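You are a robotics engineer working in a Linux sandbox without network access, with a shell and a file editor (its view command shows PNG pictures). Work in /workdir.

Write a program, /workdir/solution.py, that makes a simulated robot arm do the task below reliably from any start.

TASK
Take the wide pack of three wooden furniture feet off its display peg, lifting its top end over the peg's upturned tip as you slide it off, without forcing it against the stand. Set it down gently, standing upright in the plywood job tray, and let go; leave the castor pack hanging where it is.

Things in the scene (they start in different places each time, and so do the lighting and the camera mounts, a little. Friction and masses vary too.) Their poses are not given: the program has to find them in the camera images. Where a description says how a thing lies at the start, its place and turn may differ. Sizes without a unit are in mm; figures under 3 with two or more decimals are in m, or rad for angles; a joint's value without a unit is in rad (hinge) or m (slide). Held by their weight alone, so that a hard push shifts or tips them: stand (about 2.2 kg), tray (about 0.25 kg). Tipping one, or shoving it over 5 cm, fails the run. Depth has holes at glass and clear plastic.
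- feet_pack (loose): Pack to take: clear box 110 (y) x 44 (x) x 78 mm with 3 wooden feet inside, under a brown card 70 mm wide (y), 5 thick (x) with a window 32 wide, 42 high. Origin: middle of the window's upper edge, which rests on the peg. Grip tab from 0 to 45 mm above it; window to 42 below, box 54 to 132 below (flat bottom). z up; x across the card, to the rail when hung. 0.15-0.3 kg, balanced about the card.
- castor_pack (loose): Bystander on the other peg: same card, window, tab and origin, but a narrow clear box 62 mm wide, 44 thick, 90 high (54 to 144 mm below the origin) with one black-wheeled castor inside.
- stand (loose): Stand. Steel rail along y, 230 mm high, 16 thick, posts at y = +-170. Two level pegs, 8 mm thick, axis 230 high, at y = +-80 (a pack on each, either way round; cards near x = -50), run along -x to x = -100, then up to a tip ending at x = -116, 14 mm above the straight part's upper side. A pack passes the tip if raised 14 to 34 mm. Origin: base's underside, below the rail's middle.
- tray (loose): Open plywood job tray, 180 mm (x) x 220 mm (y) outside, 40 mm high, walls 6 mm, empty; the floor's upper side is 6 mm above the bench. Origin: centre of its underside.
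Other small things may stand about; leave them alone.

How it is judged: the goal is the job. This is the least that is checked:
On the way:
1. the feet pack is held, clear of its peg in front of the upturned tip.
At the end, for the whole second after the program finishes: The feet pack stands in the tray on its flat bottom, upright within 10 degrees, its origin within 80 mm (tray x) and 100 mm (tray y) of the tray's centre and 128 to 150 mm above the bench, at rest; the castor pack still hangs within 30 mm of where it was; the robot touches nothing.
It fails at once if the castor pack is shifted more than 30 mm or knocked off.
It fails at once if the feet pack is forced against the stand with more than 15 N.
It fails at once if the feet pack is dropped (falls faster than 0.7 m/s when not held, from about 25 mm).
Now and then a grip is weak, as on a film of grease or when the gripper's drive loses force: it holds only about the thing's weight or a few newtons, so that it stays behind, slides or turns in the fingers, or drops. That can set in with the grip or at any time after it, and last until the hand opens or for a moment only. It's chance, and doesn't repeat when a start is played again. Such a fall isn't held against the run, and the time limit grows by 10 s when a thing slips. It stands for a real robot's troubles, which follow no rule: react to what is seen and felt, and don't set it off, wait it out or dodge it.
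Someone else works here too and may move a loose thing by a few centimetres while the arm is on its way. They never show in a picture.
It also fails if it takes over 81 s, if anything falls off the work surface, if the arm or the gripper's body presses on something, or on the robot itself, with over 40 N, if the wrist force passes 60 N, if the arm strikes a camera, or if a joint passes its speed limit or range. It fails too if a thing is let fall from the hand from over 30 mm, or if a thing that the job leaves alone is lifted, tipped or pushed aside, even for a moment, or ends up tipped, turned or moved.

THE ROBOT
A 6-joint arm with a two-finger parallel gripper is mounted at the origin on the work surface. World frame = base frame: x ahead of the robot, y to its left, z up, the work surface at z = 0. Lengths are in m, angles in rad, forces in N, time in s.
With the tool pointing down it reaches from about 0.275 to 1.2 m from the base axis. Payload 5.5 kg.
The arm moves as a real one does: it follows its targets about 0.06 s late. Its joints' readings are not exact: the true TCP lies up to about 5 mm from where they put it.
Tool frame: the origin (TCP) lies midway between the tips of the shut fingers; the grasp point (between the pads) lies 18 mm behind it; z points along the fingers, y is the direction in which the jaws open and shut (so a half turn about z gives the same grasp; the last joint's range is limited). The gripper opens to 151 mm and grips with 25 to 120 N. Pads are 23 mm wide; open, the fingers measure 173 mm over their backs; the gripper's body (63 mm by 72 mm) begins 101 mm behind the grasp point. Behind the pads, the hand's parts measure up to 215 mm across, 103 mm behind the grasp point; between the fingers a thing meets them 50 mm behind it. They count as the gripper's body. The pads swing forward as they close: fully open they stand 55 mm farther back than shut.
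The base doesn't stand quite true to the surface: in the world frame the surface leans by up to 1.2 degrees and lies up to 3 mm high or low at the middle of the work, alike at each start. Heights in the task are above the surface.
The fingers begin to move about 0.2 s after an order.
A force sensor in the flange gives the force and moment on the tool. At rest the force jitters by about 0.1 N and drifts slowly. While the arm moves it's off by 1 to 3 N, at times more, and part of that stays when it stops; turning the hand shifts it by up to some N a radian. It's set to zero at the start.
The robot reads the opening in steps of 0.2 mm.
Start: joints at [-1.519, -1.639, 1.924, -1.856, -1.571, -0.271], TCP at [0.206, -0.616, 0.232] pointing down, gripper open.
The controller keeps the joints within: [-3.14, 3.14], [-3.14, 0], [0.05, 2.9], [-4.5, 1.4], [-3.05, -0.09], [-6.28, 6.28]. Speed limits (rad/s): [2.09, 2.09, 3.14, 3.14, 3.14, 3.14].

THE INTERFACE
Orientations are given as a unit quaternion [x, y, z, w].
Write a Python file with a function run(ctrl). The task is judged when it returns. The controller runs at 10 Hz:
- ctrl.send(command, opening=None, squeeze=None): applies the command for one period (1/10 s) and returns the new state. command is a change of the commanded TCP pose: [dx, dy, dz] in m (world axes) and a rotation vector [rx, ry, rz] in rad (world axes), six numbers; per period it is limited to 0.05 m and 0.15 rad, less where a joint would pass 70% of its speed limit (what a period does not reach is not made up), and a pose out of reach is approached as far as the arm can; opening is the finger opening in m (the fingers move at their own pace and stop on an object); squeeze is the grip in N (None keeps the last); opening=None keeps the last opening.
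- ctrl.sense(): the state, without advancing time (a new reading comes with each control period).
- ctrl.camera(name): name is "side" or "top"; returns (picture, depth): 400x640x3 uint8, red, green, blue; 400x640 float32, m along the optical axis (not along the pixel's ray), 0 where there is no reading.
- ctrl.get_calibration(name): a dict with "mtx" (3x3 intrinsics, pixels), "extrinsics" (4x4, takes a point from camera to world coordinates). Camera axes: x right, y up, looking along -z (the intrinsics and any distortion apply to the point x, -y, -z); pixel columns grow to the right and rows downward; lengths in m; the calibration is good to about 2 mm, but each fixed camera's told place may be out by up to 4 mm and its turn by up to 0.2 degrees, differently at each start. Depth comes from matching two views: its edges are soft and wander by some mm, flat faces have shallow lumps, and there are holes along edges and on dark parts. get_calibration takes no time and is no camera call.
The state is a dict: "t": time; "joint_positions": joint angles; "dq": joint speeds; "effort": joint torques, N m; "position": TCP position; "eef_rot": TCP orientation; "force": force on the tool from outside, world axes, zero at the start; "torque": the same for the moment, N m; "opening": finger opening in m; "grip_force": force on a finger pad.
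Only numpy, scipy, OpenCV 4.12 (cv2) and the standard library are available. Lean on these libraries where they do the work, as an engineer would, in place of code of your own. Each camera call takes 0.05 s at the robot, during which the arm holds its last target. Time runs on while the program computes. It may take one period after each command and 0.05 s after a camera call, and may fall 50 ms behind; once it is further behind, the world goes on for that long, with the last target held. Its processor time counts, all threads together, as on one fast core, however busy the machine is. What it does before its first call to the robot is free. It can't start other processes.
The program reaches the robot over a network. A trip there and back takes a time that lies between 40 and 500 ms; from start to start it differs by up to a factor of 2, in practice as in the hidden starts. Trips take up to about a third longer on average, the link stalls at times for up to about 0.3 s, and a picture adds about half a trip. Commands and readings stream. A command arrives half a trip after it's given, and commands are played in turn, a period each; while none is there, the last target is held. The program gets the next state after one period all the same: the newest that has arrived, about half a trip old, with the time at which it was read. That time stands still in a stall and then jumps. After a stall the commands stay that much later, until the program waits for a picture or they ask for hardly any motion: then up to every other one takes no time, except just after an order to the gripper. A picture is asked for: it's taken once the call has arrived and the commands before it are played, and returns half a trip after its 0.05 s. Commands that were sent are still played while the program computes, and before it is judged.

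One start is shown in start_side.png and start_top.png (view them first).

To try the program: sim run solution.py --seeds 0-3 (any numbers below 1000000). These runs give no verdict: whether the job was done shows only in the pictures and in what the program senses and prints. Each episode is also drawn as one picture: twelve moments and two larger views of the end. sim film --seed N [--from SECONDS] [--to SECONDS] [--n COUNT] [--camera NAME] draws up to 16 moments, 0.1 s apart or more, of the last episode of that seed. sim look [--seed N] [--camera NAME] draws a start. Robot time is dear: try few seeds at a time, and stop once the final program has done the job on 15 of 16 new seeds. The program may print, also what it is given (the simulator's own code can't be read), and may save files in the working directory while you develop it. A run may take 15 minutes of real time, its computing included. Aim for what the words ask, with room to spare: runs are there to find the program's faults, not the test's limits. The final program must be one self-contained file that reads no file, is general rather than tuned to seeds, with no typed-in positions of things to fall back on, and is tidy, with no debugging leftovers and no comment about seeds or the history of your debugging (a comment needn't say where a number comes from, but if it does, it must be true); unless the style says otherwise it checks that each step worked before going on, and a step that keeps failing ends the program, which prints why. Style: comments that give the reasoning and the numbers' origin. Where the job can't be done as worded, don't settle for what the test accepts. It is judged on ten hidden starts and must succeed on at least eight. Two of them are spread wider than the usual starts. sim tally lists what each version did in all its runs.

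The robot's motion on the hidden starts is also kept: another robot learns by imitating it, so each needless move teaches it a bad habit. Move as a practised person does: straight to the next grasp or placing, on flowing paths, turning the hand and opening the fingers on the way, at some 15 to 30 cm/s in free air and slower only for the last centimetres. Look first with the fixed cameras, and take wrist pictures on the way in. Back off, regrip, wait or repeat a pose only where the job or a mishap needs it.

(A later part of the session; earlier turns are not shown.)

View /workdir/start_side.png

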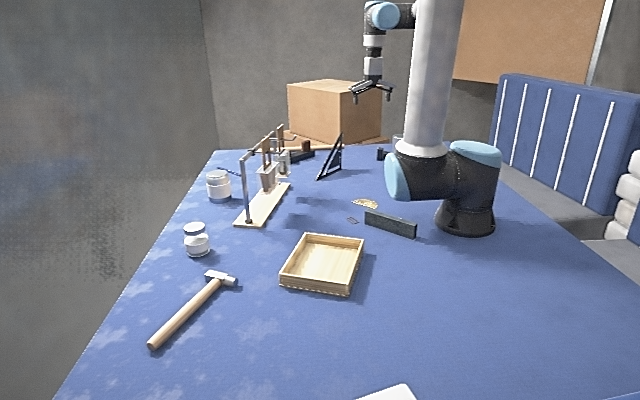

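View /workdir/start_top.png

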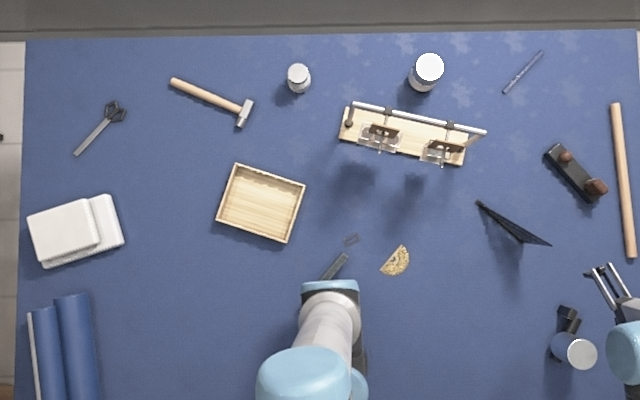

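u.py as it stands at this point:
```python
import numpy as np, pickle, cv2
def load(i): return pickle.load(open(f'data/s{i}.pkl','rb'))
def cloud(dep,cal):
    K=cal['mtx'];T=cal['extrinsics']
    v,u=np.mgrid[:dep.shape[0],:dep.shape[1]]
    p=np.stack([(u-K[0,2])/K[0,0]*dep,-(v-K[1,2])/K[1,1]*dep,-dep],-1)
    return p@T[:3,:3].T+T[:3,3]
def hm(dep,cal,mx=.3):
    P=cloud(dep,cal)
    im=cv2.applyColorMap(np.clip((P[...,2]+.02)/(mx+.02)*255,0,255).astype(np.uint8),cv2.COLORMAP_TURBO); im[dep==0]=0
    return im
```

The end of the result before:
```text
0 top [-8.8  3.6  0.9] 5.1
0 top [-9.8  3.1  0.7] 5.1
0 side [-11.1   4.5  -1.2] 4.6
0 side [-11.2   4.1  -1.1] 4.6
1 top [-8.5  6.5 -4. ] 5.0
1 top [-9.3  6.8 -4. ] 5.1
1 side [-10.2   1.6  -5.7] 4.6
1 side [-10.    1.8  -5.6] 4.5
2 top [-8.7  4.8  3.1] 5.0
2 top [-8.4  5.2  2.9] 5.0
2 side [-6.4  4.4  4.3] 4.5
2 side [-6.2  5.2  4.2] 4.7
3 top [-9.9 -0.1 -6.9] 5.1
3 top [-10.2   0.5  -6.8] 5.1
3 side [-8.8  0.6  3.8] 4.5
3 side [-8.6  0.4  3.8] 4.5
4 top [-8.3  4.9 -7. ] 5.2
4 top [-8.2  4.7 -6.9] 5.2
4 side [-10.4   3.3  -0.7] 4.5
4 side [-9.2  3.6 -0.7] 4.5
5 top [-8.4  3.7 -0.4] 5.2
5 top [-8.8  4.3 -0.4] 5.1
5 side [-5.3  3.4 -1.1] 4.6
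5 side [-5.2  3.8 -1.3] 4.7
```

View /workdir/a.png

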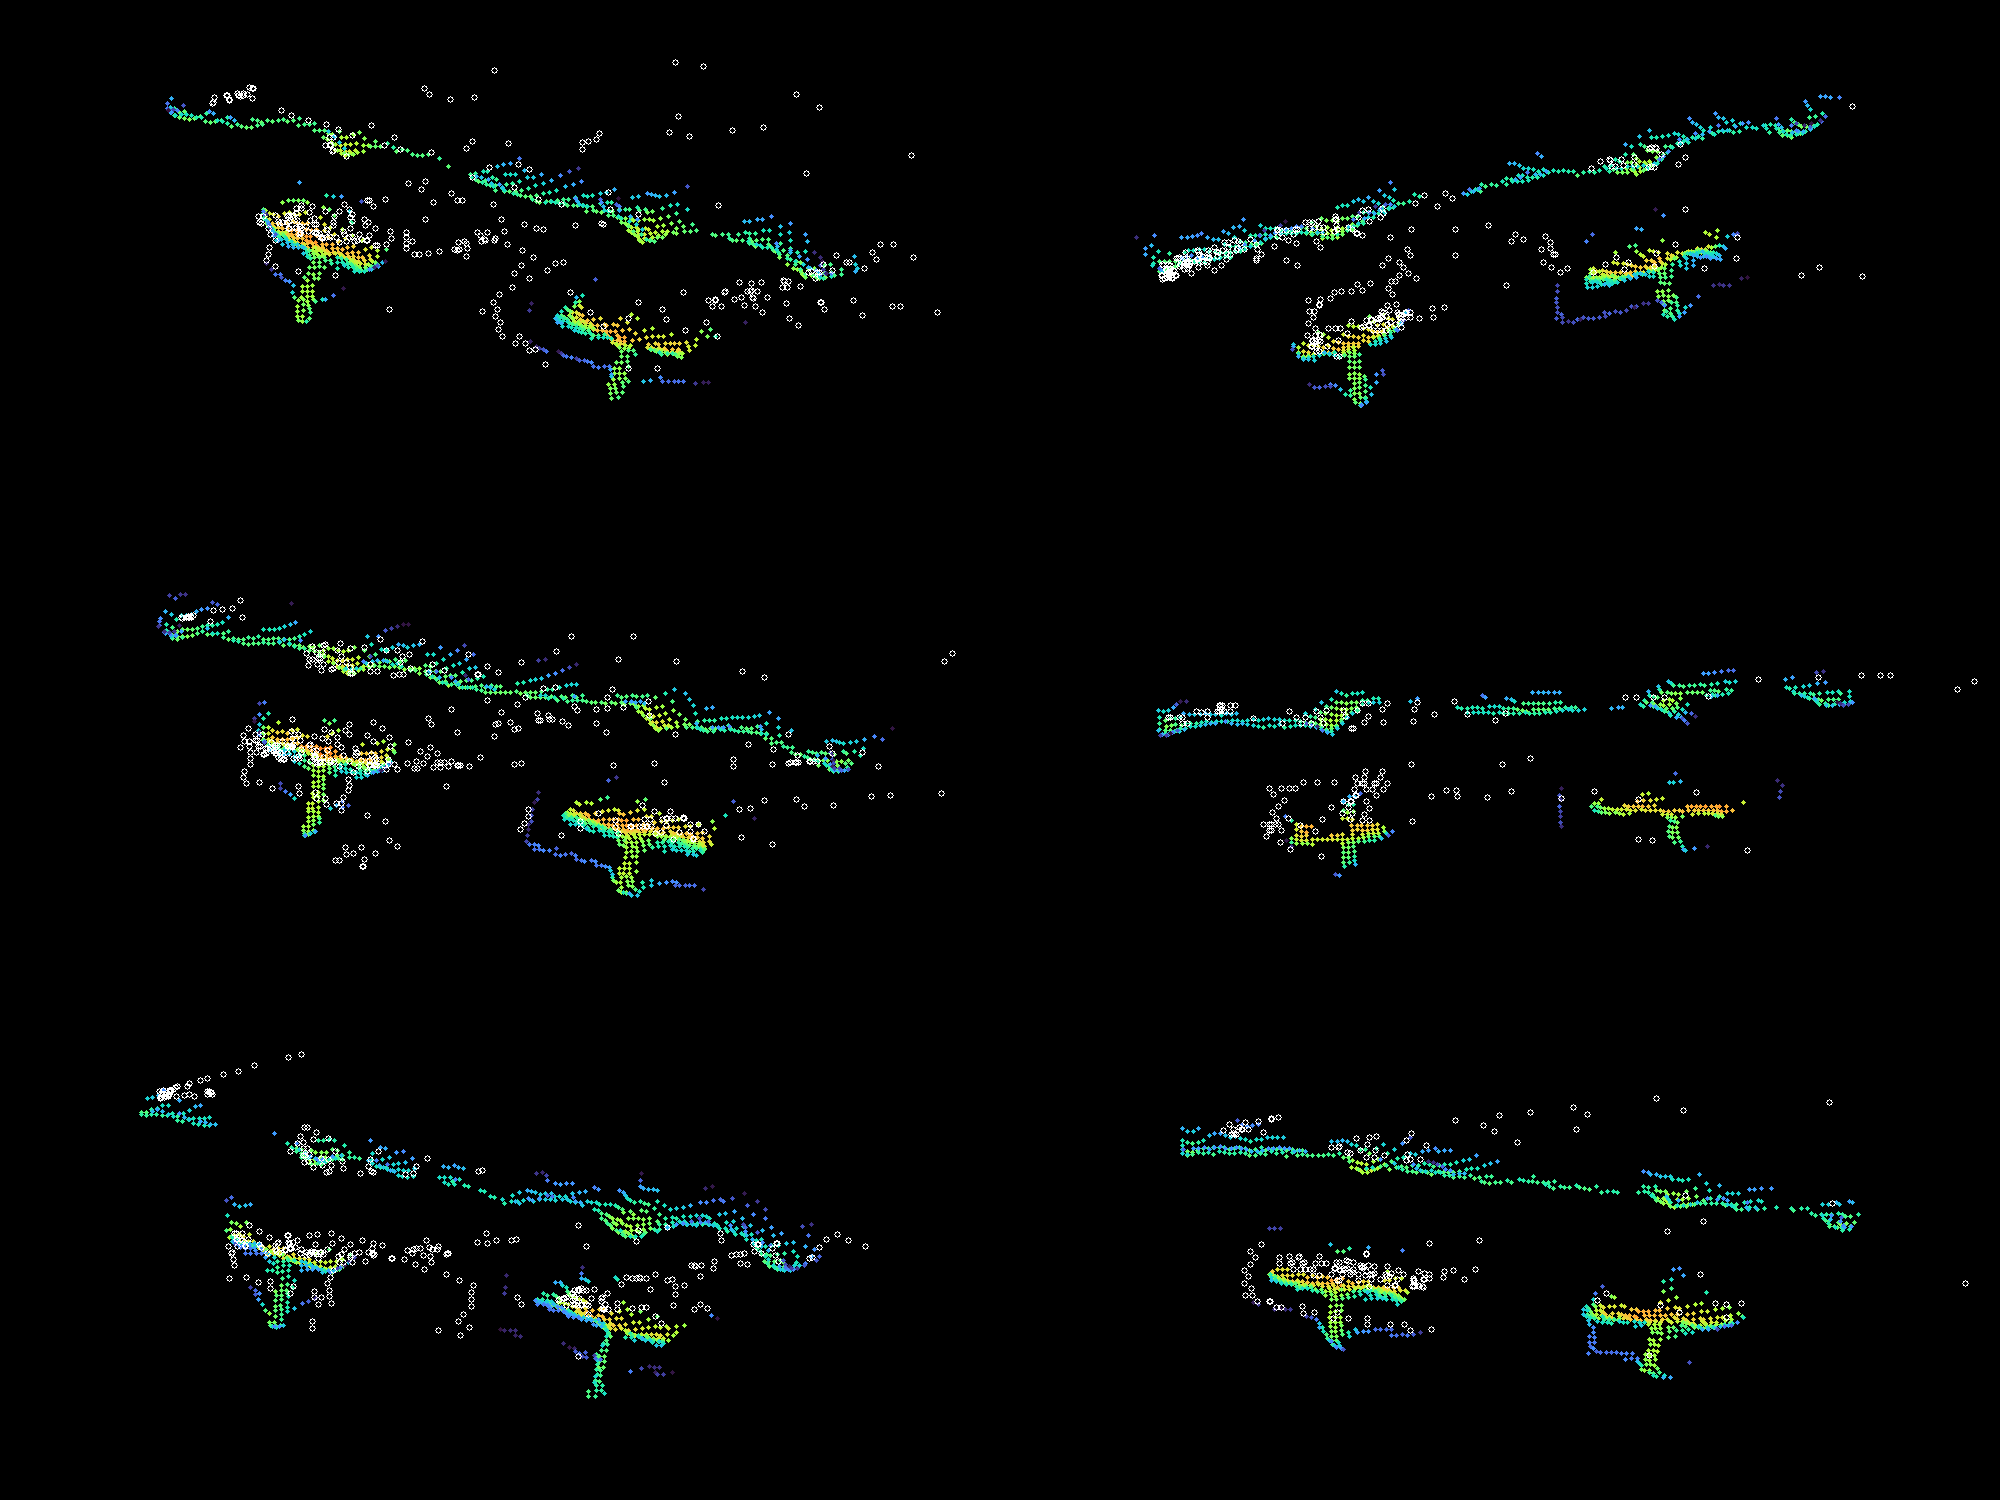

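```bash
cd /workdir; cat > per.py <<'E'
import cv2
import numpy as np
from scipy.optimize import least_squares, minimize
from scipy.spatial.transform import Rotation as Rot
UP=np.array([0,0,1.])
def rect(x0,x1,y0,y1,z):
    c=[(x0,y0,z),(x1,y0,z),(x1,y1,z),(x0,y1,z)]
    return [(c[i],c[(i+1)%4]) for i in range(4)]
class View:
    def __init__(s,pic,cal):
        s.rgb,s.depth=pic; s.K=cal['mtx'];T=cal['extrinsics'];s.R=T[:3,:3];s.eye=T[:3,3]
        im=np.sqrt(s.rgb.astype(np.float32))
        gx=cv2.Scharr(im,-1,1,0,scale=1/32);gy=cv2.Scharr(im,-1,0,1,scale=1/32)
        J=np.dstack([(gx*gx).sum(2),(2*gx*gy).sum(2),(gy*gy).sum(2)])
        s.J=J/((J[...,0]+J[...,2]+.3)**.75)[...,None]
        s.J=cv2.GaussianBlur(s.J,(0,0),.6)
    def project(s,p):
        c=(p-s.eye)@s.R
        return np.stack([s.K[0,2]-s.K[0,0]*c[...,0]/c[...,2],s.K[1,2]+s.K[1,1]*c[...,1]/c[...,2]],-1)
def rod(a,b,r,eye):
    a=np.array(a);b=np.array(b);n=np.cross(b-a,eye-a);n*=r/np.linalg.norm(n)
    return [(a+n,b+n),(a-n,b-n)]
def stand(eye,x0,x1,L,h,c):
    S=rect(x0,x1,-L,L,h)+rod((0,-.17,.23),(0,.17,.23),.008,eye)
    for k in(-1,1):
        S+=rod((0,k*.17,.03),(0,k*.17,.22),.008,eye)+rod((-.012,k*.08,.23),(-.1,k*.08,.23),.004,eye)+rect(-c,c,k*.08-c,k*.08+c,.23+c)
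    return np.array(S)
E
cat > t2.py <<'E'
from u import *
from per import *
from scipy.ndimage import map_coordinates
from scipy.optimize import differential_evolution as de
ims=[]
for i in range(6):
    d=load(i)
    dep=d['top0'][1];P=cloud(dep,d['top'])[dep>0];P=P[(P[:,2]>.2)&(P[:,2]<.3)&(P[:,0]>.45)]
    def res(p):
        q=(P-[p[0],p[1],0])@Rot.from_euler('z',p[2]).as_matrix();x,y=q[:,0],abs(q[:,1])
        return np.minimum.reduce([np.hypot(x,np.maximum(y-.175,0)),np.hypot(np.maximum(abs(x+.05)-.01,0),np.maximum(abs(y-.08)-.035,0)),abs(y-.08)])
    p0=least_squares(res,[P[:,0].mean()+.03,P[:,1].mean(),-np.polyfit(P[:,1],P[:,0],1)[0]]).x
    row=[]
    for n in('top','side'):
        v=View(d[n+'0'],d[n])
        def uv(p):
            R=Rot.from_euler('z',p[2]).as_matrix();R=Rot.from_rotvec([.0035,.009,0]).as_matrix()@R;o=np.array([p[0],p[1],-.001-.009*(p[0]-.55)+.0035*p[1]])
            return v.project(stand((v.eye-o)@R,*p[3:])@R.T+o)
        def sc(p):
            e=uv(p);t=e[:,1]-e[:,0];l=np.linalg.norm(t,axis=1);t/=l[:,None]
            q=e[:,:1]+(e[:,1:]-e[:,:1])*np.linspace(.05,.95,25)[None,:,None]
            J=np.stack([map_coordinates(v.J[...,k],[q[...,1],q[...,0]],order=1).mean(1) for k in range(3)],1)
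            return -((J[:,0]*t[:,1]**2-J[:,1]*t[:,0]*t[:,1]+J[:,2]*t[:,0]**2)*l).sum()/l.sum()
        r=de(sc,[(p0[0]-.015,p0[0]+.015),(p0[1]-.02,p0[1]+.02),(p0[2]-.05,p0[2]+.05),(-.06,-.035),(.035,.06),(.175,.2),(.008,.02),(.008,.013)],seed=0,maxiter=80,popsize=10,tol=1e-3)
        print(i,n,np.round((r.x[:3]-p0)*1000,1),np.round(r.x[3:]*1000,1),round(r.fun,3))
        e=uv(r.x);c=e.reshape(-1,2).mean(0).astype(int)-[85,55]
        im=cv2.resize(v.rgb[c[1]:c[1]+120,c[0]:c[0]+170,::-1],None,fx=3,fy=3,interpolation=cv2.INTER_CUBIC)
        cv2.polylines(im,list(np.int32(((e-c+.5)*3-.5)*16)),False,(0,0,255),1,cv2.LINE_AA,4);row.append(im)
    ims.append(np.hstack(row))
cv2.imwrite('a.png',np.vstack([np.hstack(ims[i:i+2]) for i in (0,2,4)]))
E
python3 t2.py
```

View /workdir/a.png

```text
0 top [-3.5  0.4  1.9] [-50.5  49.4 191.4   9.    9.6] -1.153
0 side [-4.5 12.   4.8] [-48.7  51.9 191.7  14.1   8. ] -1.083
1 top [-4.4  0.2  6.2] [-47.5  45.  190.3  16.7   9.9] -1.112
1 side [-2.3  0.1  3.3] [-49.9  50.6 191.1  16.8   8. ] -1.435
2 top [-1.4 -0.5 -9.5] [-49.4  41.6 191.2   9.6   9. ] -1.238
2 side [-2.2 -0.2 -9.9] [-50.4  52.4 193.2  13.4   8. ] -1.159
3 top [ 7.6  1.2 -8.7] [-60.   40.7 190.9   9.1   8.3] -1.148
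3 side [-1.1  1.5 -9.6] [-50.3  52.1 193.8  14.4   8.1] -1.34
4 top [-4.6  2.5  0.9] [-51.3  48.9 190.4  10.3   9. ] -1.254
4 side [-4.1  7.4  6.2] [-48.1  53.2 190.6  13.2   8. ] -1.089
5 top [-2.   0.8  4.2] [-50.7  39.6 189.8  15.9   8.8] -1.215
5 side [0.8 1.2 4.3] [-50.6  51.8 191.4  14.    8.1] -1.301
```

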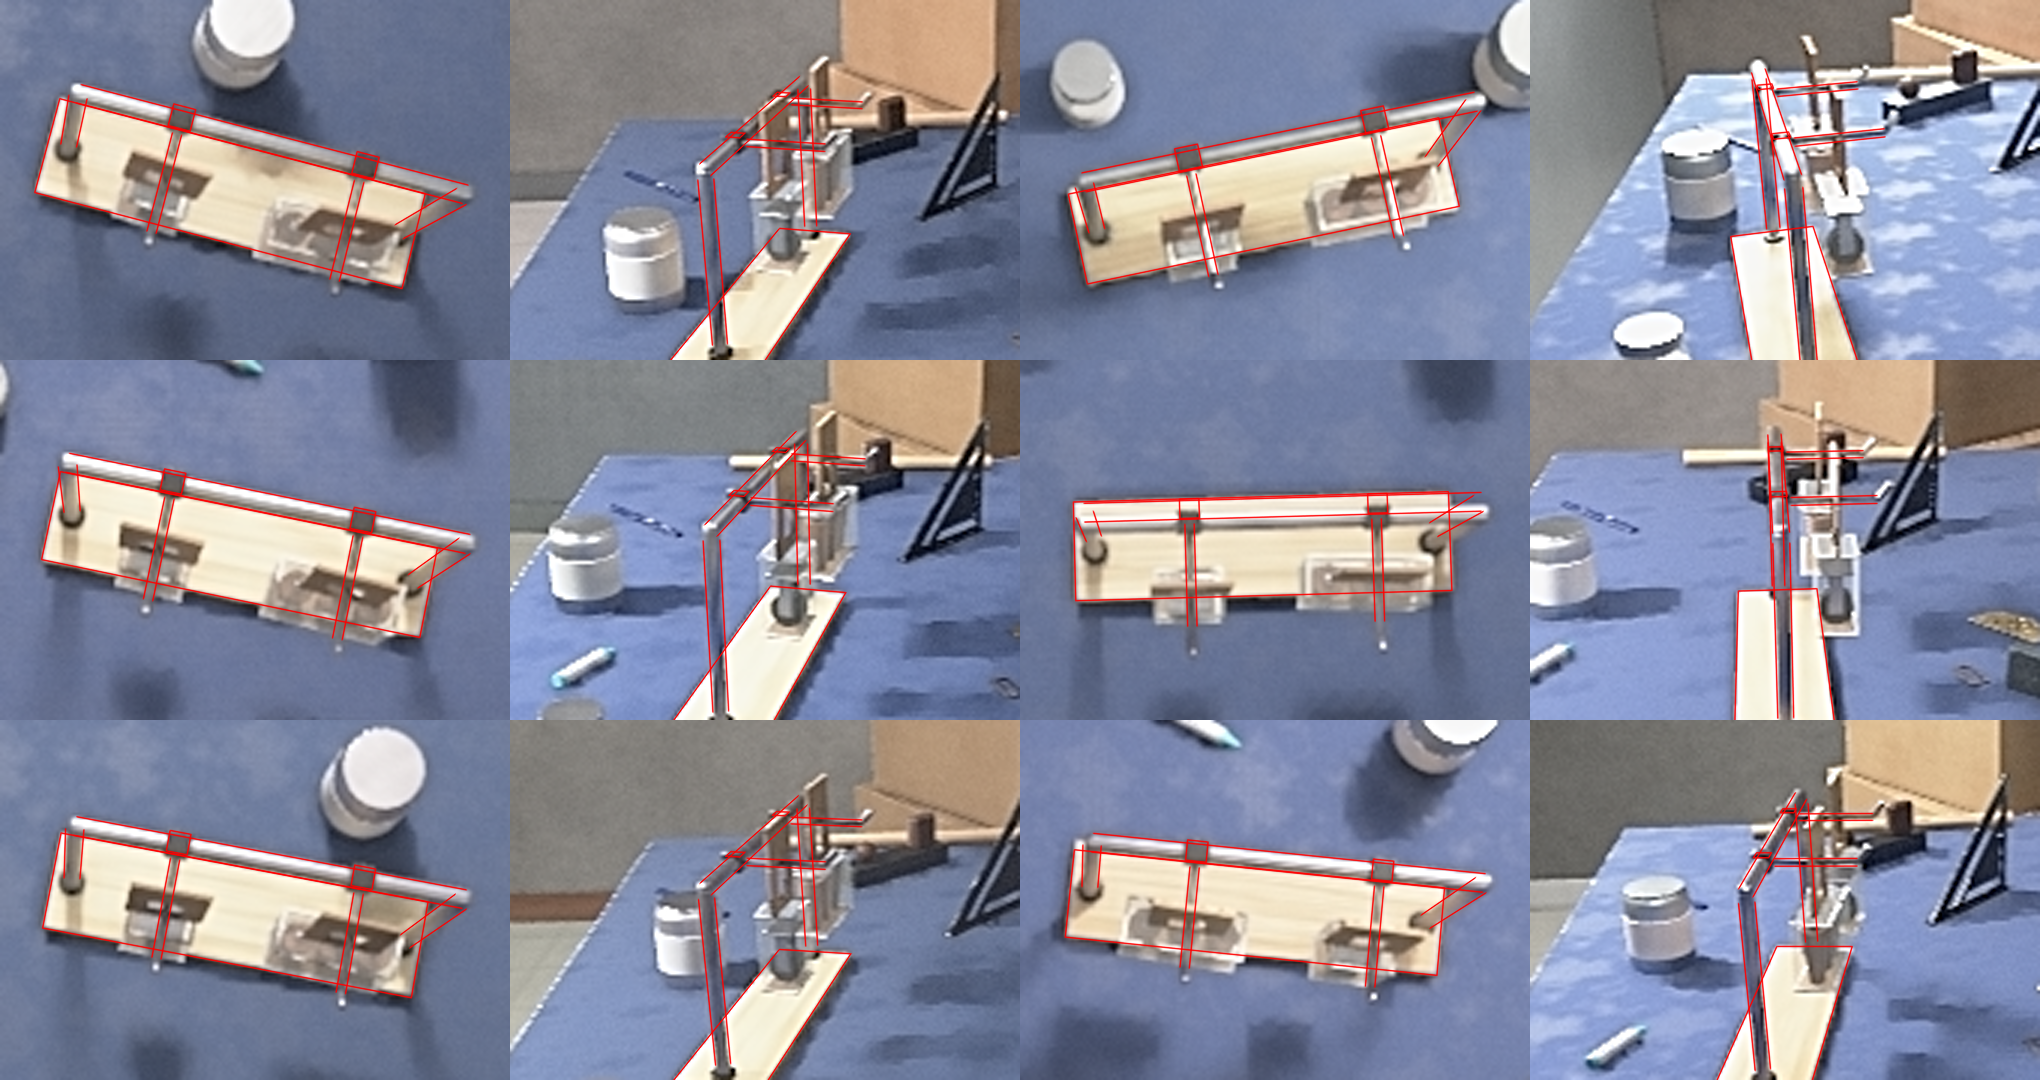

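```bash
cd /workdir; cat > p1.py <<'E'
"""Take the feet pack off its display peg and stand it in the job tray.

The hand comes from above and pinches the card's tab, so the pack hangs plumb
under the fingers from peg to tray and never has to be turned over. Things are
found roughly in the depth picture, then exactly by laying wire models over the
colour picture, whose edges are far sharper.

Units are m, rad, N and s. All poses are in the bench frame: the world frame
tilted onto the measured work surface. Sizes come from the task description
unless a comment says otherwise.
"""
from itertools import product
from typing import NamedTuple

import cv2
import numpy as np
from scipy.spatial.transform import Rotation, Slerp

# Stand.
RAIL_Z, RAIL_RADIUS, POST_Y = 0.230, 0.008, 0.170
PEG_Y, PEG_RADIUS, PEG_BEND_X, PEG_TIP_X = 0.080, 0.004, -0.100, -0.116
HANG_X, HANG_Z = -0.050, RAIL_Z + PEG_RADIUS
BOARD = (0.050, 0.190, 0.012)  # half width, half length, height: fitted in pictures

# Feet pack, from its origin (the window's upper edge).
CARD_HALF, TAB_TOP = 0.035, 0.045
BOX_HALF = np.array([0.022, 0.055, 0.039])
BOX_CENTRE = np.array([0.0, 0.0, -0.093])
PACK_DROP = 0.132  # origin to flat bottom

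# Tray.
TRAY_HALF, TRAY_HEIGHT, TRAY_WALL, TRAY_FLOOR = np.array([0.090, 0.110]), 0.040, 0.006, 0.006

PERIOD = 0.1
UP = np.array([0.0, 0.0, 1.0])


class Failure(Exception):
    """A step did not work and there is nothing left to try."""


# ------------------------------------------------------------------ geometry

class Pose(NamedTuple):
    """A position and a rotation matrix, or a stack of them."""
    p: np.ndarray
    R: np.ndarray

    def out(self, local):
        """Points of this frame, in the parent frame."""
        return np.asarray(local) @ self.R.T + self.p

    def into(self, points):
        """Points of the parent frame, in this frame."""
        return (np.asarray(points) - self.p) @ self.R

    def moved(self, x=0.0, y=0.0, z=0.0):
        """Shifted along its own axes."""
        return Pose(self.out([x, y, z]), self.R)

    def raised(self, height):
        return Pose(self.p + height * UP, self.R)

    def inverse(self):
        return Pose(-self.p @ self.R, self.R.T)

    def __matmul__(self, other):
        return Pose(self.out(other.p), self.R @ other.R)


def turn(rotvec):
    return Rotation.from_rotvec(rotvec).as_matrix()


def angle_between(R1, R2):
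    return Rotation.from_matrix(R1.T @ R2).magnitude()


def level_pose(x, y, z, yaw):
    return Pose(np.array([x, y, z]), turn(yaw * UP))


def grid(*axes):
    """Every combination of the given values, one per row."""
    return np.stack(np.meshgrid(*axes, indexing="ij"), -1).reshape(-1, len(axes))


# --------------------------------------------------------------- wire models

def loop(corners):
    return list(zip(corners, corners[1:] + corners[:1]))


def rectangle(hx, hy, z):
    return loop([(-hx, -hy, z), (hx, -hy, z), (hx, hy, z), (-hx, hy, z)])


def rod(a, b, radius, eye):
    """The two outlines of a round bar, as seen from the eye."""
    a, b = np.array(a), np.array(b)
    side = np.cross(b - a, eye - a)
    side *= radius / np.linalg.norm(side)
    return [(a + side, b + side), (a - side, b - side)]


def stand_wires(eye):
    wires = rectangle(*BOARD) + rod((0, -POST_Y, RAIL_Z), (0, POST_Y, RAIL_Z), RAIL_RADIUS, eye)
    for s in (-1, 1):
        wires += rod((0, s * POST_Y, BOARD[2]), (0, s * POST_Y, RAIL_Z), RAIL_RADIUS, eye)
        wires += rod((0, s * PEG_Y, RAIL_Z), (PEG_BEND_X, s * PEG_Y, RAIL_Z), PEG_RADIUS, eye)
    return wires


def tray_wires(eye):
    """Both edges of the rim, and the foot of each wall that faces the eye."""
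    wires = rectangle(*TRAY_HALF, TRAY_HEIGHT) + rectangle(*(TRAY_HALF - TRAY_WALL), TRAY_HEIGHT)
    for a, b in rectangle(*TRAY_HALF, 0.0):
        middle = np.add(a, b) / 2
        if (eye - middle) @ middle > 0:
            wires.append((a, b))
    return wires


def pack_wires(eye):
    """All twelve edges of the clear box, and the outline of both faces of the card."""
    hx, hy, hz = BOX_HALF
    lid = BOX_CENTRE[2] + hz
    wires = rectangle(hx, hy, lid) + rectangle(hx, hy, -PACK_DROP)
    wires += [((x, y, lid), (x, y, -PACK_DROP)) for x, y in product((-hx, hx), (-hy, hy))]
    for x in (-0.0025, 0.0025):
        wires += loop([(x, -CARD_HALF, lid), (x, -CARD_HALF, TAB_TOP),
                       (x, CARD_HALF, TAB_TOP), (x, CARD_HALF, lid)])[:3]
    return wires


def wire_samples(wires, spacing):
    """Points along the wires, and the wire's direction at each."""
    points, directions = [], []
    for a, b in np.array(wires, float):
        length = np.linalg.norm(b - a)
        n = max(2, round(length / spacing))
        points.append(a + np.outer((np.arange(n) + 0.5) / n, b - a))
        directions.append(np.tile((b - a) / length, (n, 1)))
    return np.vstack(points), np.vstack(directions)


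# Points that fill the box, kept a pixel (about 3 mm) inside its faces.
BOX_POINTS = BOX_CENTRE + grid(*(np.linspace(0.003 - h, h - 0.003, n)
                                 for h, n in zip(BOX_HALF, (3, 6, 4))))


# ---------------------------------------------------------------- perception

class View:
    """One camera's colour and depth picture, and tests of models against it."""

    def __init__(self, picture, calibration, bench):
        self.rgb, self.depth = picture
        self.K = np.asarray(calibration["mtx"], np.float32)
        T = np.asarray(calibration["extrinsics"])
        # Flipping y and z gives the axes that the intrinsics apply to.
        self.camera = bench.inverse() @ Pose(T[:3, 3], T[:3, :3] * [1, -1, -1])

        # Edge strength by direction (the colour structure tensor). The root and
        # the power even out lighting, so that many faint edges in the right
        # place outweigh one glaring one; the 0.3 keeps pixel noise down.
        image = np.sqrt(self.rgb.astype(np.float32))
        gx = cv2.Scharr(image, -1, 1, 0, scale=1 / 32)
        gy = cv2.Scharr(image, -1, 0, 1, scale=1 / 32)
        xx, xy, yy = (cv2.transform(g, np.ones((1, 3))) for g in (gx * gx, gx * gy, gy * gy))
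        scale = (xx + yy + 0.3) ** -0.75
        tensor = cv2.merge([xx * scale, xy * scale, yy * scale])
        self.sharp = cv2.GaussianBlur(tensor, (0, 0), 0.6)
        self.soft = cv2.GaussianBlur(tensor, (0, 0), 1.5)

    def cloud(self):
        """The point seen in each pixel; NaN where there is no depth."""
        v, u = np.indices(self.depth.shape)
        z = np.where(self.depth > 0, self.depth, np.nan)
        return self.camera.out(np.dstack([(u - self.K[0, 2]) / self.K[0, 0] * z,
                                          (v - self.K[1, 2]) / self.K[1, 1] * z, z]))

    def on_level(self, pixels, height):
        """Where the rays through the pixels meet a level plane."""
        rays = np.c_[pixels, np.ones(len(pixels))] @ np.linalg.inv(self.K).T @ self.camera.R.T
        return self.camera.p + rays * (height - self.camera.p[2]) / rays[:, 2:]

    def project(self, poses, points):
        """Column, row and depth of model points: arrays of poses x points."""
        R = (self.K @ self.camera.R.T @ poses.R).astype(np.float32).reshape(-1, 3)
        p = (self.camera.into(poses.p) @ self.K.T).astype(np.float32).reshape(-1, 1)
        q = (R @ np.float32(points).T + p).reshape(-1, 3, len(points))
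        return q[:, 0] / q[:, 2], q[:, 1] / q[:, 2], q[:, 2]

    def edge_score(self, poses, points, directions, soft):
        """Mean strength of the picture's edges along the wires, for each pose."""
        u, v, _ = self.project(poses, points)
        u2, v2, _ = self.project(poses, points + 0.01 * directions)
        du, dv = u2 - u, v2 - v
        length = np.sqrt(du * du + dv * dv) + 1e-6
        J = cv2.remap(self.soft if soft else self.sharp, u, v, cv2.INTER_LINEAR)
        across = J[..., 0] * dv * dv - 2 * J[..., 1] * du * dv + J[..., 2] * du * du
        return (across / length).sum(1) / length.sum(1)

    def box_score(self, poses):
        """Does the depth picture show the clear box there? At best 1.

        The box leaves a hole, so holes count for it and a reading from behind
        it counts heavily against it. Something in front of it says nothing.
        """
        u, v, z = self.project(poses, BOX_POINTS)
        seen = cv2.remap(self.depth, u, v, cv2.INTER_NEAREST, borderValue=1e-3)
        return (seen == 0).mean(1) - 2 * (seen > z).mean(1)


def fit(views, wires, guess, reach, spacing=0.02, clear_box=False):
    """The pose near the guess that matches the views best, and its score.

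    reach is how far to search in each of x, y, z and the three turns, in the
    guess's own frame. A grid on softened edges finds the likely places; the best
    few are then refined on sharp edges, because parallel wires give false peaks.
    """
    samples = [wire_samples(wires(guess.into(view.camera.p)), spacing) for view in views]

    def poses(offsets):
        return guess @ Pose(offsets[..., :3], turn(offsets[..., 3:]))

    def score(offsets, soft):
        tried = poses(offsets)
        return np.mean([view.edge_score(tried, *sample, soft)
                        + (view.box_score(tried) if clear_box else 0)
                        for view, sample in zip(views, samples)], 0)

    # One grid step moves a wire by 8 mm: three pixels, a softened edge's width.
    radius = np.linalg.norm(samples[0][0], axis=1).max()
    step = np.repeat([0.008, 0.008 / radius], 3) * (np.array(reach) > 0)
    offsets = grid(*(s * np.arange(-round(r / s), round(r / s) + 1) if s else [0.0]
                     for r, s in zip(reach, step)))
    rough = np.concatenate([score(part, True)
                            for part in np.array_split(offsets, len(offsets) // 400 + 1)])
    best = offsets[np.argsort(rough)[-6:]]
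    around = grid(*([-s, 0.0, s] if s else [0.0] for s in step))
    for shrink in (0.5, 0.35, 0.25, 0.12, 0.06):
        tried = best[:, None] + shrink * around
        scores = score(tried.reshape(-1, 6), False).reshape(len(best), -1)
        best = tried[np.arange(len(best)), scores.argmax(1)]
    return poses(best[scores.max(1).argmax()]), scores.max()


def blobs(mask, least):
    """The pixels (column, row) of each connected patch of at least that many."""
    count, labels, stats, _ = cv2.connectedComponentsWithStats(mask.astype(np.uint8))
    for i in range(1, count):
        x, y, w, h, area = stats[i]
        if area >= least:
            yield np.argwhere(labels[y:y + h, x:x + w] == i)[:, ::-1] + (x, y)


def footprint(points):
    """The smallest rectangle round the points: its pose (x across it) and two sides."""
    (x, y), (a, b), degrees = cv2.minAreaRect(np.float32(points[:, :2]))
    return level_pose(x, y, 0.0, np.radians(degrees + 90 * (a > b))), min(a, b), max(a, b)


def find_bench(views):
    """The bench frame, from views given in the world frame."""
    planes = []
    for view in views:
        points = view.cloud()[::4, ::4].reshape(-1, 3)
        # Near z = 0, ahead of the base and within reach.
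        points = points[(abs(points[:, 2]) < 0.04) & (points[:, 0] > 0.2)
                        & (np.linalg.norm(points, axis=1) < 1.0)]
        if not planes:
            middle = points[:, :2].mean(0)
        A = np.c_[points[:, :2] - middle, np.ones(len(points))]
        keep = np.ones(len(points), bool)
        for band in (0.015, 0.010, 0.008, 0.008, 0.008):  # the bare bench scatters by 5 mm
            plane = np.linalg.lstsq(A[keep], points[keep, 2], rcond=None)[0]
            keep = abs(points[:, 2] - A @ plane) < band
        planes.append(plane)
    slope_x, slope_y, height = np.mean(planes, 0)
    # A camera reads the height some 4 mm wrong, more than the 3 mm by which the
    # bench can be off, so the reading gets only half its weight.
    height = np.clip(height / 2, -0.003, 0.003) - middle @ (slope_x, slope_y)
    return Pose(height * UP, turn([slope_y, -slope_x, 0.0]))


def find_stand(top, side):
    """The stand is the long, narrow thing that is as high as the rail."""
    cloud = top.cloud()
    high = (cloud[..., 2] > RAIL_Z - 0.03) & (cloud[..., 2] < HANG_Z + TAB_TOP + 0.02)
    # Join the points in plan view, in 1 cm cells, across the gap from rail to cards.
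    points = cloud[high]
    cells = np.int32((points[:, :2] - points[:, :2].min(0)) / 0.01)
    plan = np.zeros(cells.max(0) + 1, np.uint8)
    plan[tuple(cells.T)] = 1
    labels = cv2.connectedComponents(cv2.dilate(plan, np.ones((7, 7))))[1][tuple(cells.T)]
    found = []
    for label in np.unique(labels):
        patch = points[labels == label]
        if len(patch) < 100 or not 0.25 < footprint(patch)[2] < 0.5:
            continue
        centre = patch[:, :2].mean(0)
        across = np.linalg.eigh(np.cov(patch[:, :2].T))[1][:, 0]
        for facing in (across, -across):
            # The points' centre lies between the rail and the cards.
            guess = level_pose(*centre, 0.0, np.arctan2(facing[1], facing[0])).moved(x=0.035)
            found.append(fit([top, side], stand_wires, guess, (0.025, 0.04, 0, 0, 0, 0.12)))
    stand, score = max(found, key=lambda f: f[1], default=(None, 0.0))
    print('stand',[round(f[1],2) for f in found])
    if score < STAND_MATCH:
        raise Failure("the stand is not to be seen")
    return stand


def find_hanging_pack(top, stand):
    """The feet pack's pose: it is on the peg where a wide box explains the depth holes."""
    x, y, z = stand.into(top.cloud().reshape(-1, 3)).T
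    found = []
    for peg in (-PEG_Y, PEG_Y):
        # Points on the card: clear of the rail, beside the peg and above the box.
        card = ((x > PEG_TIP_X) & (x < -0.018) & (abs(y - peg) > 0.008)
                & (abs(y - peg) < CARD_HALF) & (abs(z - HANG_Z - 0.015) < 0.045))
        guess = stand.moved(np.median(x[card]) if card.any() else HANG_X, peg, HANG_Z)
        found.append((guess, top.box_score(guess)[0]))
    print('packs',[(np.round(stand.into(f[0].p)*1000,1),round(f[1],2)) for f in found])
    pack, score = max(found, key=lambda f: f[1])
    if score < 0.3:
        raise Failure("neither peg carries a wide pack")
    return pack


def find_tray(top, side):
    """The tray is a low patch of its own size that differs in hue from the bench."""
    height = top.cloud()[..., 2]
    colour = cv2.blur(top.rgb, (3, 3)).astype(np.float32)
    warmth = (colour[..., 0] - colour[..., 2]) / (colour.sum(2) + 1)
    wood = (warmth > np.median(warmth[abs(height) < 0.01]) / 4) & ~(height > 2 * TRAY_HEIGHT)
    # Opening by 15 pixels (45 mm) removes tool handles that lie against it.
    wood = cv2.morphologyEx(wood.astype(np.uint8), cv2.MORPH_OPEN,
                            cv2.getStructuringElement(cv2.MORPH_ELLIPSE, (15, 15)))
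    found = []
    for pixels in blobs(wood, 1500):  # a third of the tray's area
        guess, width, length = footprint(top.on_level(pixels, TRAY_HEIGHT))
        if width > 0.13 and length < 0.32:
            for quarter in (0.0, np.pi / 2):  # if partly hidden, either side may look longer
                found.append(fit([top, side], tray_wires, guess @ level_pose(0, 0, 0, quarter),
                                 (0.03, 0.03, 0, 0, 0, 0.1)))
    print('tray',[round(f[1],2) for f in found])
    tray, score = max(found, key=lambda f: f[1], default=(None, 0.0))
    if score < TRAY_MATCH:
        raise Failure("the tray is not to be seen")
    return tray

STAND_MATCH=TRAY_MATCH=0.5
E
cat > p2.py <<'E'

# -------------------------------------------------------------------- motion

FAST, SLOW = 0.28, 0.08
ACCELERATION, TURN_RATE = 0.7, 0.9

def trajectory(start, legs):
    """Poses, one per period, along legs of (pose, speed, rounding of its corner)."""
    corners = [start] + [leg[0] for leg in legs]
    # The fourth coordinate counts the legs; it times the turning and picks the speed.
    knots = np.array([[*pose.p, i] for i, pose in enumerate(corners)])
    lengths = np.linalg.norm(np.diff(knots[:, :3], axis=0), axis=1) + 1e-9
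    t = np.linspace(0, 1, 41)[1:, None]
    path = [knots[:1]]
    for i in range(1, len(legs)):
        rounding = legs[i - 1][2]
        enter = knots[i] + (knots[i - 1] - knots[i]) * min(0.5, rounding / lengths[i - 1])
        leave = knots[i] + (knots[i + 1] - knots[i]) * min(0.49, rounding / lengths[i])
        path.append((1 - t) * path[-1][-1] + t * enter)
        path.append((1 - t) ** 2 * enter + 2 * t * (1 - t) * knots[i] + t ** 2 * leave)
    path.append((1 - t) * path[-1][-1] + t * knots[-1])
    path = np.vstack(path)
    stage = np.clip(path[:, 3], 0, len(legs))
    slerp = Slerp(knots[:, 3], Rotation.from_matrix([pose.R for pose in corners]))

    # Turning counts as distance, so that full speed means the full turn rate.
    steps = np.diff(path[:, :3], axis=0)
    travel = np.linalg.norm(steps, axis=1) + 1e-9
    turned = (slerp(stage[:-1]).inv() * slerp(stage[1:])).magnitude()
    ds = np.maximum(travel, turned * FAST / TURN_RATE)
    curvature = np.linalg.norm(np.diff(steps / ds[:, None], axis=0), axis=1) / ds[1:] + 1e-9
    wanted = np.array([leg[1] for leg in legs])[np.int32(stage[1:-1])]
    speed = np.r_[0, np.minimum(wanted, np.sqrt(ACCELERATION / curvature)), 0]
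    # No point may be faster than it can be reached from, or braked to, any other.
    s = np.r_[0, np.cumsum(ds)]
    speed = np.sqrt((speed ** 2 + 2 * ACCELERATION * abs(s[:, None] - s)).min(1))
    times = np.r_[0, np.cumsum(2 * ds / (speed[:-1] + speed[1:]))]
    ticks = np.linspace(0, times[-1], int(np.ceil(times[-1] / PERIOD)) + 1)[1:]
    positions = np.column_stack([np.interp(ticks, times, axis) for axis in path[:, :3].T])
    return list(map(Pose, positions, slerp(np.interp(ticks, times, stage)).as_matrix()))


class Arm:
    """Streams TCP poses to the robot and keeps track of the last one commanded."""

    def __init__(self, ctrl, bench):
        self.ctrl, self.bench = ctrl, bench
        self.state = ctrl.sense()
        self.target = self.pose

    @property
    def pose(self):
        return self.bench.inverse() @ Pose(np.asarray(self.state["position"]),
                                           Rotation.from_quat(self.state["eef_rot"]).as_matrix())

    def step(self, pose=None, opening=None, squeeze=None):
        pose = self.target if pose is None else pose
        shift = self.bench.R @ (pose.p - self.target.p)
        spin = self.bench.R @ Rotation.from_matrix(pose.R @ self.target.R.T).as_rotvec()
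        self.state = self.ctrl.send(np.r_[shift, spin], opening=opening, squeeze=squeeze)
        self.target = pose

    def move(self, legs, opening=None, stop=None):
        for pose in trajectory(self.target, legs):
            self.step(pose, opening)
            opening = None
            if stop and stop():
                return False
        return True

    def wait(self, done, seconds):
        for _ in range(round(seconds / PERIOD)):
            if done():
                return True
            self.step()
        return done()

def run(ctrl):
    cal={n:ctrl.get_calibration(n) for n in('top','side')}
    pics={n:ctrl.camera(n) for n in cal}
    bench=find_bench([View(pics[n],cal[n],level_pose(0,0,0,0)) for n in cal])
    top,side=[View(pics[n],cal[n],bench) for n in cal]
    look=lambda n:View(ctrl.camera(n),cal[n],bench)
    stand=find_stand(top,side);pack=find_hanging_pack(top,stand);tray=find_tray(top,side)
    arm=Arm(ctrl,bench)
    G=Pose(np.array([0,0,.013]),np.array([[0,-1,0],[-1,0,0],[0,0,-1.]]))
    hover=(pack@G).raised(.057)
    a=arm.target; mid=Pose(a.p+(hover.p-a.p)*.4,a.R);mid.p[2]=hover.p[2]+.02
    arm.move([(mid,FAST,.2),(hover,FAST,0)],opening=.05)
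    side=look('side');top=look('top')
    s2,sc=fit([side],stand_wires,stand,(.06,.06,0,0,0,.2))
    print('stand moved',np.round(stand.into(s2.p)*1000,1),angle_between(stand.R,s2.R),sc)
    if np.linalg.norm(s2.p-stand.p)>.012:
        pack=s2@(stand.inverse()@pack);stand=s2
    arm.move([((pack@G).raised(.05),.15,.02),(pack@G,.15,0)])
    arm.step(opening=0.,squeeze=40)
    arm.wait(lambda:arm.state['grip_force']>20,2.5)
    arm.step()
    arm.move([(arm.target.raised(.024),SLOW,0)])
    look('side')
    x=stand.into(pack.p)
    o=stand.moved(-.18,x[1],HANG_Z+.024)@G
    o2=stand.moved(-.18,.17,HANG_Z+.024)@G
    pl=min([tray@level_pose(0,0,TRAY_FLOOR+PACK_DROP,k*np.pi)@G for k in (0,1)],key=lambda p:angle_between(p.R,o.R))
    arm.move([(o,.12,.04),(o2,FAST,.1),(pl.raised(.12),FAST,.08),(pl.raised(.055),FAST,0)])
    side=look('side');top=look('top')
    t2,sc=fit([side],tray_wires,tray,(.06,.06,0,0,0,.2))
    print('tray moved',np.round(tray.into(t2.p)*1000,1),angle_between(tray.R,t2.R),sc)
    pl=Pose(pl.p+t2.p-tray.p,pl.R)
    arm.move([(pl.raised(.05),.15,.02),(pl.raised(.008),.12,0)])
    for _ in range(5):arm.step()
    f0=arm.state['force'][2]
    arm.move([(pl.raised(-.008),.006,0)],stop=lambda:arm.state['force'][2]-f0>1.5)
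    for _ in range(5):arm.step()
    arm.step(opening=.05)
    arm.wait(lambda:arm.state['opening']>.03,2)
    arm.move([(arm.target.raised(.07),.2,0)])
    look('side');look('top')
E
cat > logw.py <<'E'

_run=run
def run(ctrl):
    import pickle,traceback
    class W:
        log=[];pics=[]
        def send(s,c,opening=None,squeeze=None):
            r=ctrl.send(c,opening=opening,squeeze=squeeze);s.log.append((np.array(c),opening,r));return r
        def sense(s):return ctrl.sense()
        def get_calibration(s,n):return ctrl.get_calibration(n)
        def camera(s,n):
            r=ctrl.camera(n);s.pics.append((n,r,ctrl.sense(),len(s.log)));return r
    w=W()
    try:_run(w)
    except Exception: print(traceback.format_exc())
    finally:
        cal={n:ctrl.get_calibration(n) for n in('top','side')}
        fn='data/run_%d.pkl'%int(abs(cal['top']['extrinsics'][0][3])*1e7);print('LOG',fn)
        pickle.dump(dict(log=w.log,pics=w.pics,cal=cal),open(fn,'wb'))
E
cat > go.sh <<'E'
#!/bin/bash
# go.sh program seeds [tag]
cat $1 logw.py > dev.py
sim run dev.py --seeds $2 | tee out.txt | grep -v LOG
awk -v t="${3:-r}" '/^seed/{s=$2;sub(":","",s)} /LOG/{system("mv "$2" data/"t s".pkl")}' out.txt
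E
chmod +x go.sh; cat p1.py p2.py > v1.py
cat > t3.py <<'E'
from u import load
from v1 import *
import time
for i in range(6):
    d=load(i);t=time.process_time()
    bench=find_bench([View(d[n+'0'],d[n],level_pose(0,0,0,0)) for n in('top','side')])
    top,side=[View(d[n+'0'],d[n],bench) for n in('top','side')];t1=time.process_time()
    stand=find_stand(top,side);pack=find_hanging_pack(top,stand);tray=find_tray(top,side)
    print(stand.p,tray.p,t1-t,time.process_time()-t1)
    for vs in([top],[side],[top,side]):
        p,s=fit(vs,pack_wires,pack,(.04,0,0,0,0,.15),.01,True);print('  pack',np.round(pack.into(p.p)*1000,1),Rotation.from_matrix(pack.R.T@p.R).as_rotvec()[2].round(2),s)
    t=time.process_time();p,s=fit([side],stand_wires,stand.moved(.03,.02),(.06,.06,0,0,0,.2));print('  st',np.round(stand.into(p.p)*1000,1),s,time.process_time()-t)
    p,s=fit([side],tray_wires,tray.moved(.03,.02),(.06,.06,0,0,0,.2));print('  tr',np.round(tray.into(p.p)*1000,1),s)
E
OMP_NUM_THREADS=1 OPENBLAS_NUM_THREADS=1 python3 t3.py
```

```text
stand [np.float32(0.3), np.float32(0.29), np.float32(0.58), np.float32(1.06)]
packs [(array([-56.8, -80. , 234. ]), np.float64(0.42)), (array([-48.8,  80. , 234. ]), np.float64(-0.28))]
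tray [np.float32(1.37), np.float32(0.73), np.float32(0.38), np.float32(0.29)]
[ 0.66332699 -0.18581161  0.        ] [0.51678508 0.44479006 0.        ] 0.06299746499999997 0.088890892
  pack [3.5 0.  0. ] -0.02 1.6646252274513245
  pack [ 8. -0.  0.] 0.05 1.858495056629181
  pack [ 5.8 -0.   0. ] 0.07 1.682490607102712
  st [-1.5  9.3  0. ] 1.0732789 0.01083558400000001
  tr [0.3 0.5 0. ] 1.3471161
stand [np.float32(0.28), np.float32(0.28), np.float32(0.61), np.float32(1.19)]
packs [(array([-53.8, -80. , 234. ]), np.float64(0.49)), (array([-57.7,  80. , 234. ]), np.float64(-0.47))]
tray [np.float32(0.37), np.float32(0.29), np.float32(1.4), np.float32(0.79)]
[ 0.71648995 -0.03641225  0.        ] [0.38026242 0.31311328 0.        ] 0.043024006999999975 0.08224626099999999
  pack [1.8 0.  0. ] -0.02 1.568844026989407
  pack [ 1.5 -0.   0. ] -0.01 1.8268334865570068
  pack [ 1.3 -0.   0. ] -0.01 1.7031856212351058
  st [-0.2 -6.5  0. ] 1.4099083 0.010943783999999956
  tr [-2.   2.3  0. ] 1.4159652
stand [np.float32(0.33), np.float32(0.28), np.float32(0.59), np.float32(1.14)]
packs [(array([-56.5, -80. , 234. ]), np.float64(0.51)), (array([-50.8,  80. , 234. ]), np.float64(-0.76))]
tray [np.float32(1.35), np.float32(0.73), np.float32(0.37), np.float32(0.29)]
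[ 0.64113741 -0.11361476  0.        ] [0.46740121 0.41222878 0.        ] 0.03707027399999996 0.08576165300000005
  pack [-0.6 -0.   0. ] -0.03 1.4391844669977822
  pack [0.7 0.  0. ] -0.04 1.877583172586229
  pack [1.2 0.  0. ] -0.04 1.6481739050812192
  st [-1.   2.7  0. ] 1.1143378 0.010679944000000052
  tr [ 1. -0.  0.] 1.3370472
stand [np.float32(0.33), np.float32(0.29), np.float32(0.72), np.float32(1.13)]
packs [(array([-53.2, -80. , 234. ]), np.float64(0.82)), (array([-60.,  80., 234.]), np.float64(-0.46))]
tray [np.float32(1.37), np.float32(0.78), np.float32(0.38), np.float32(0.3)]
[ 0.57766313 -0.08928381  0.        ] [0.40670069 0.41698441 0.        ] 0.03329848199999996 0.08328952200000006
  pack [0. 0. 0.] 0.01 1.6929994093047247
  pack [ 5.8 -0.   0. ] -0.02 1.9914131826824613
  pack [ 2.8 -0.   0. ] -0.03 1.7869244515895844
  st [1.5 0.5 0. ] 1.2626029 0.010937484000000053
  tr [-0.7 -1.   0. ] 1.3718804
stand [np.float32(0.63), np.float32(1.14)]
packs [(array([-50.1, -80. , 234. ]), np.float64(0.53)), (array([-51.6,  80. , 234. ]), np.float64(-0.38))]
tray [np.float32(1.39), np.float32(0.78), np.float32(0.36), np.float32(0.29)]
[ 0.69430049 -0.16819003  0.        ] [0.48898056 0.40147074 0.        ] 0.030658941999999967 0.06647384700000003
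  pack [ 2.2 -0.   0. ] -0.07 1.6833629277017381
  pack [ 3.5 -0.   0. ] 0.01 1.7432039777437844
  pack [ 1.7 -0.   0. ] 0.05 1.645240240626865
  st [ 2.5 -0.3  0. ] 1.0636657 0.010990714000000068
  tr [-0.2 -0.5  0. ] 1.2890486
stand [np.float32(0.32), np.float32(0.29), np.float32(0.55), np.float32(1.15)]
packs [(array([-60.4, -80. , 234. ]), np.float64(0.07)), (array([-62.1,  80. , 234. ]), np.float64(0.61))]
tray [np.float32(1.56), np.float32(0.86), np.float32(0.38), np.float32(0.3)]
[ 0.65324342 -0.15255945  0.        ] [0.5562811  0.33844049 0.        ] 0.0318927630000001 0.07947126999999998
  pack [1. 0. 0.] -0.02 1.556523323059082
  pack [6.6 0.  0. ] -0.01 1.8321016828219094
  pack [ 4. -0.  0.] -0.05 1.6100197864903345
  st [ 2.5 -0.   0. ] 1.2448562 0.010720523999999898
  tr [-0.5  0.   0. ] 1.5456126
```

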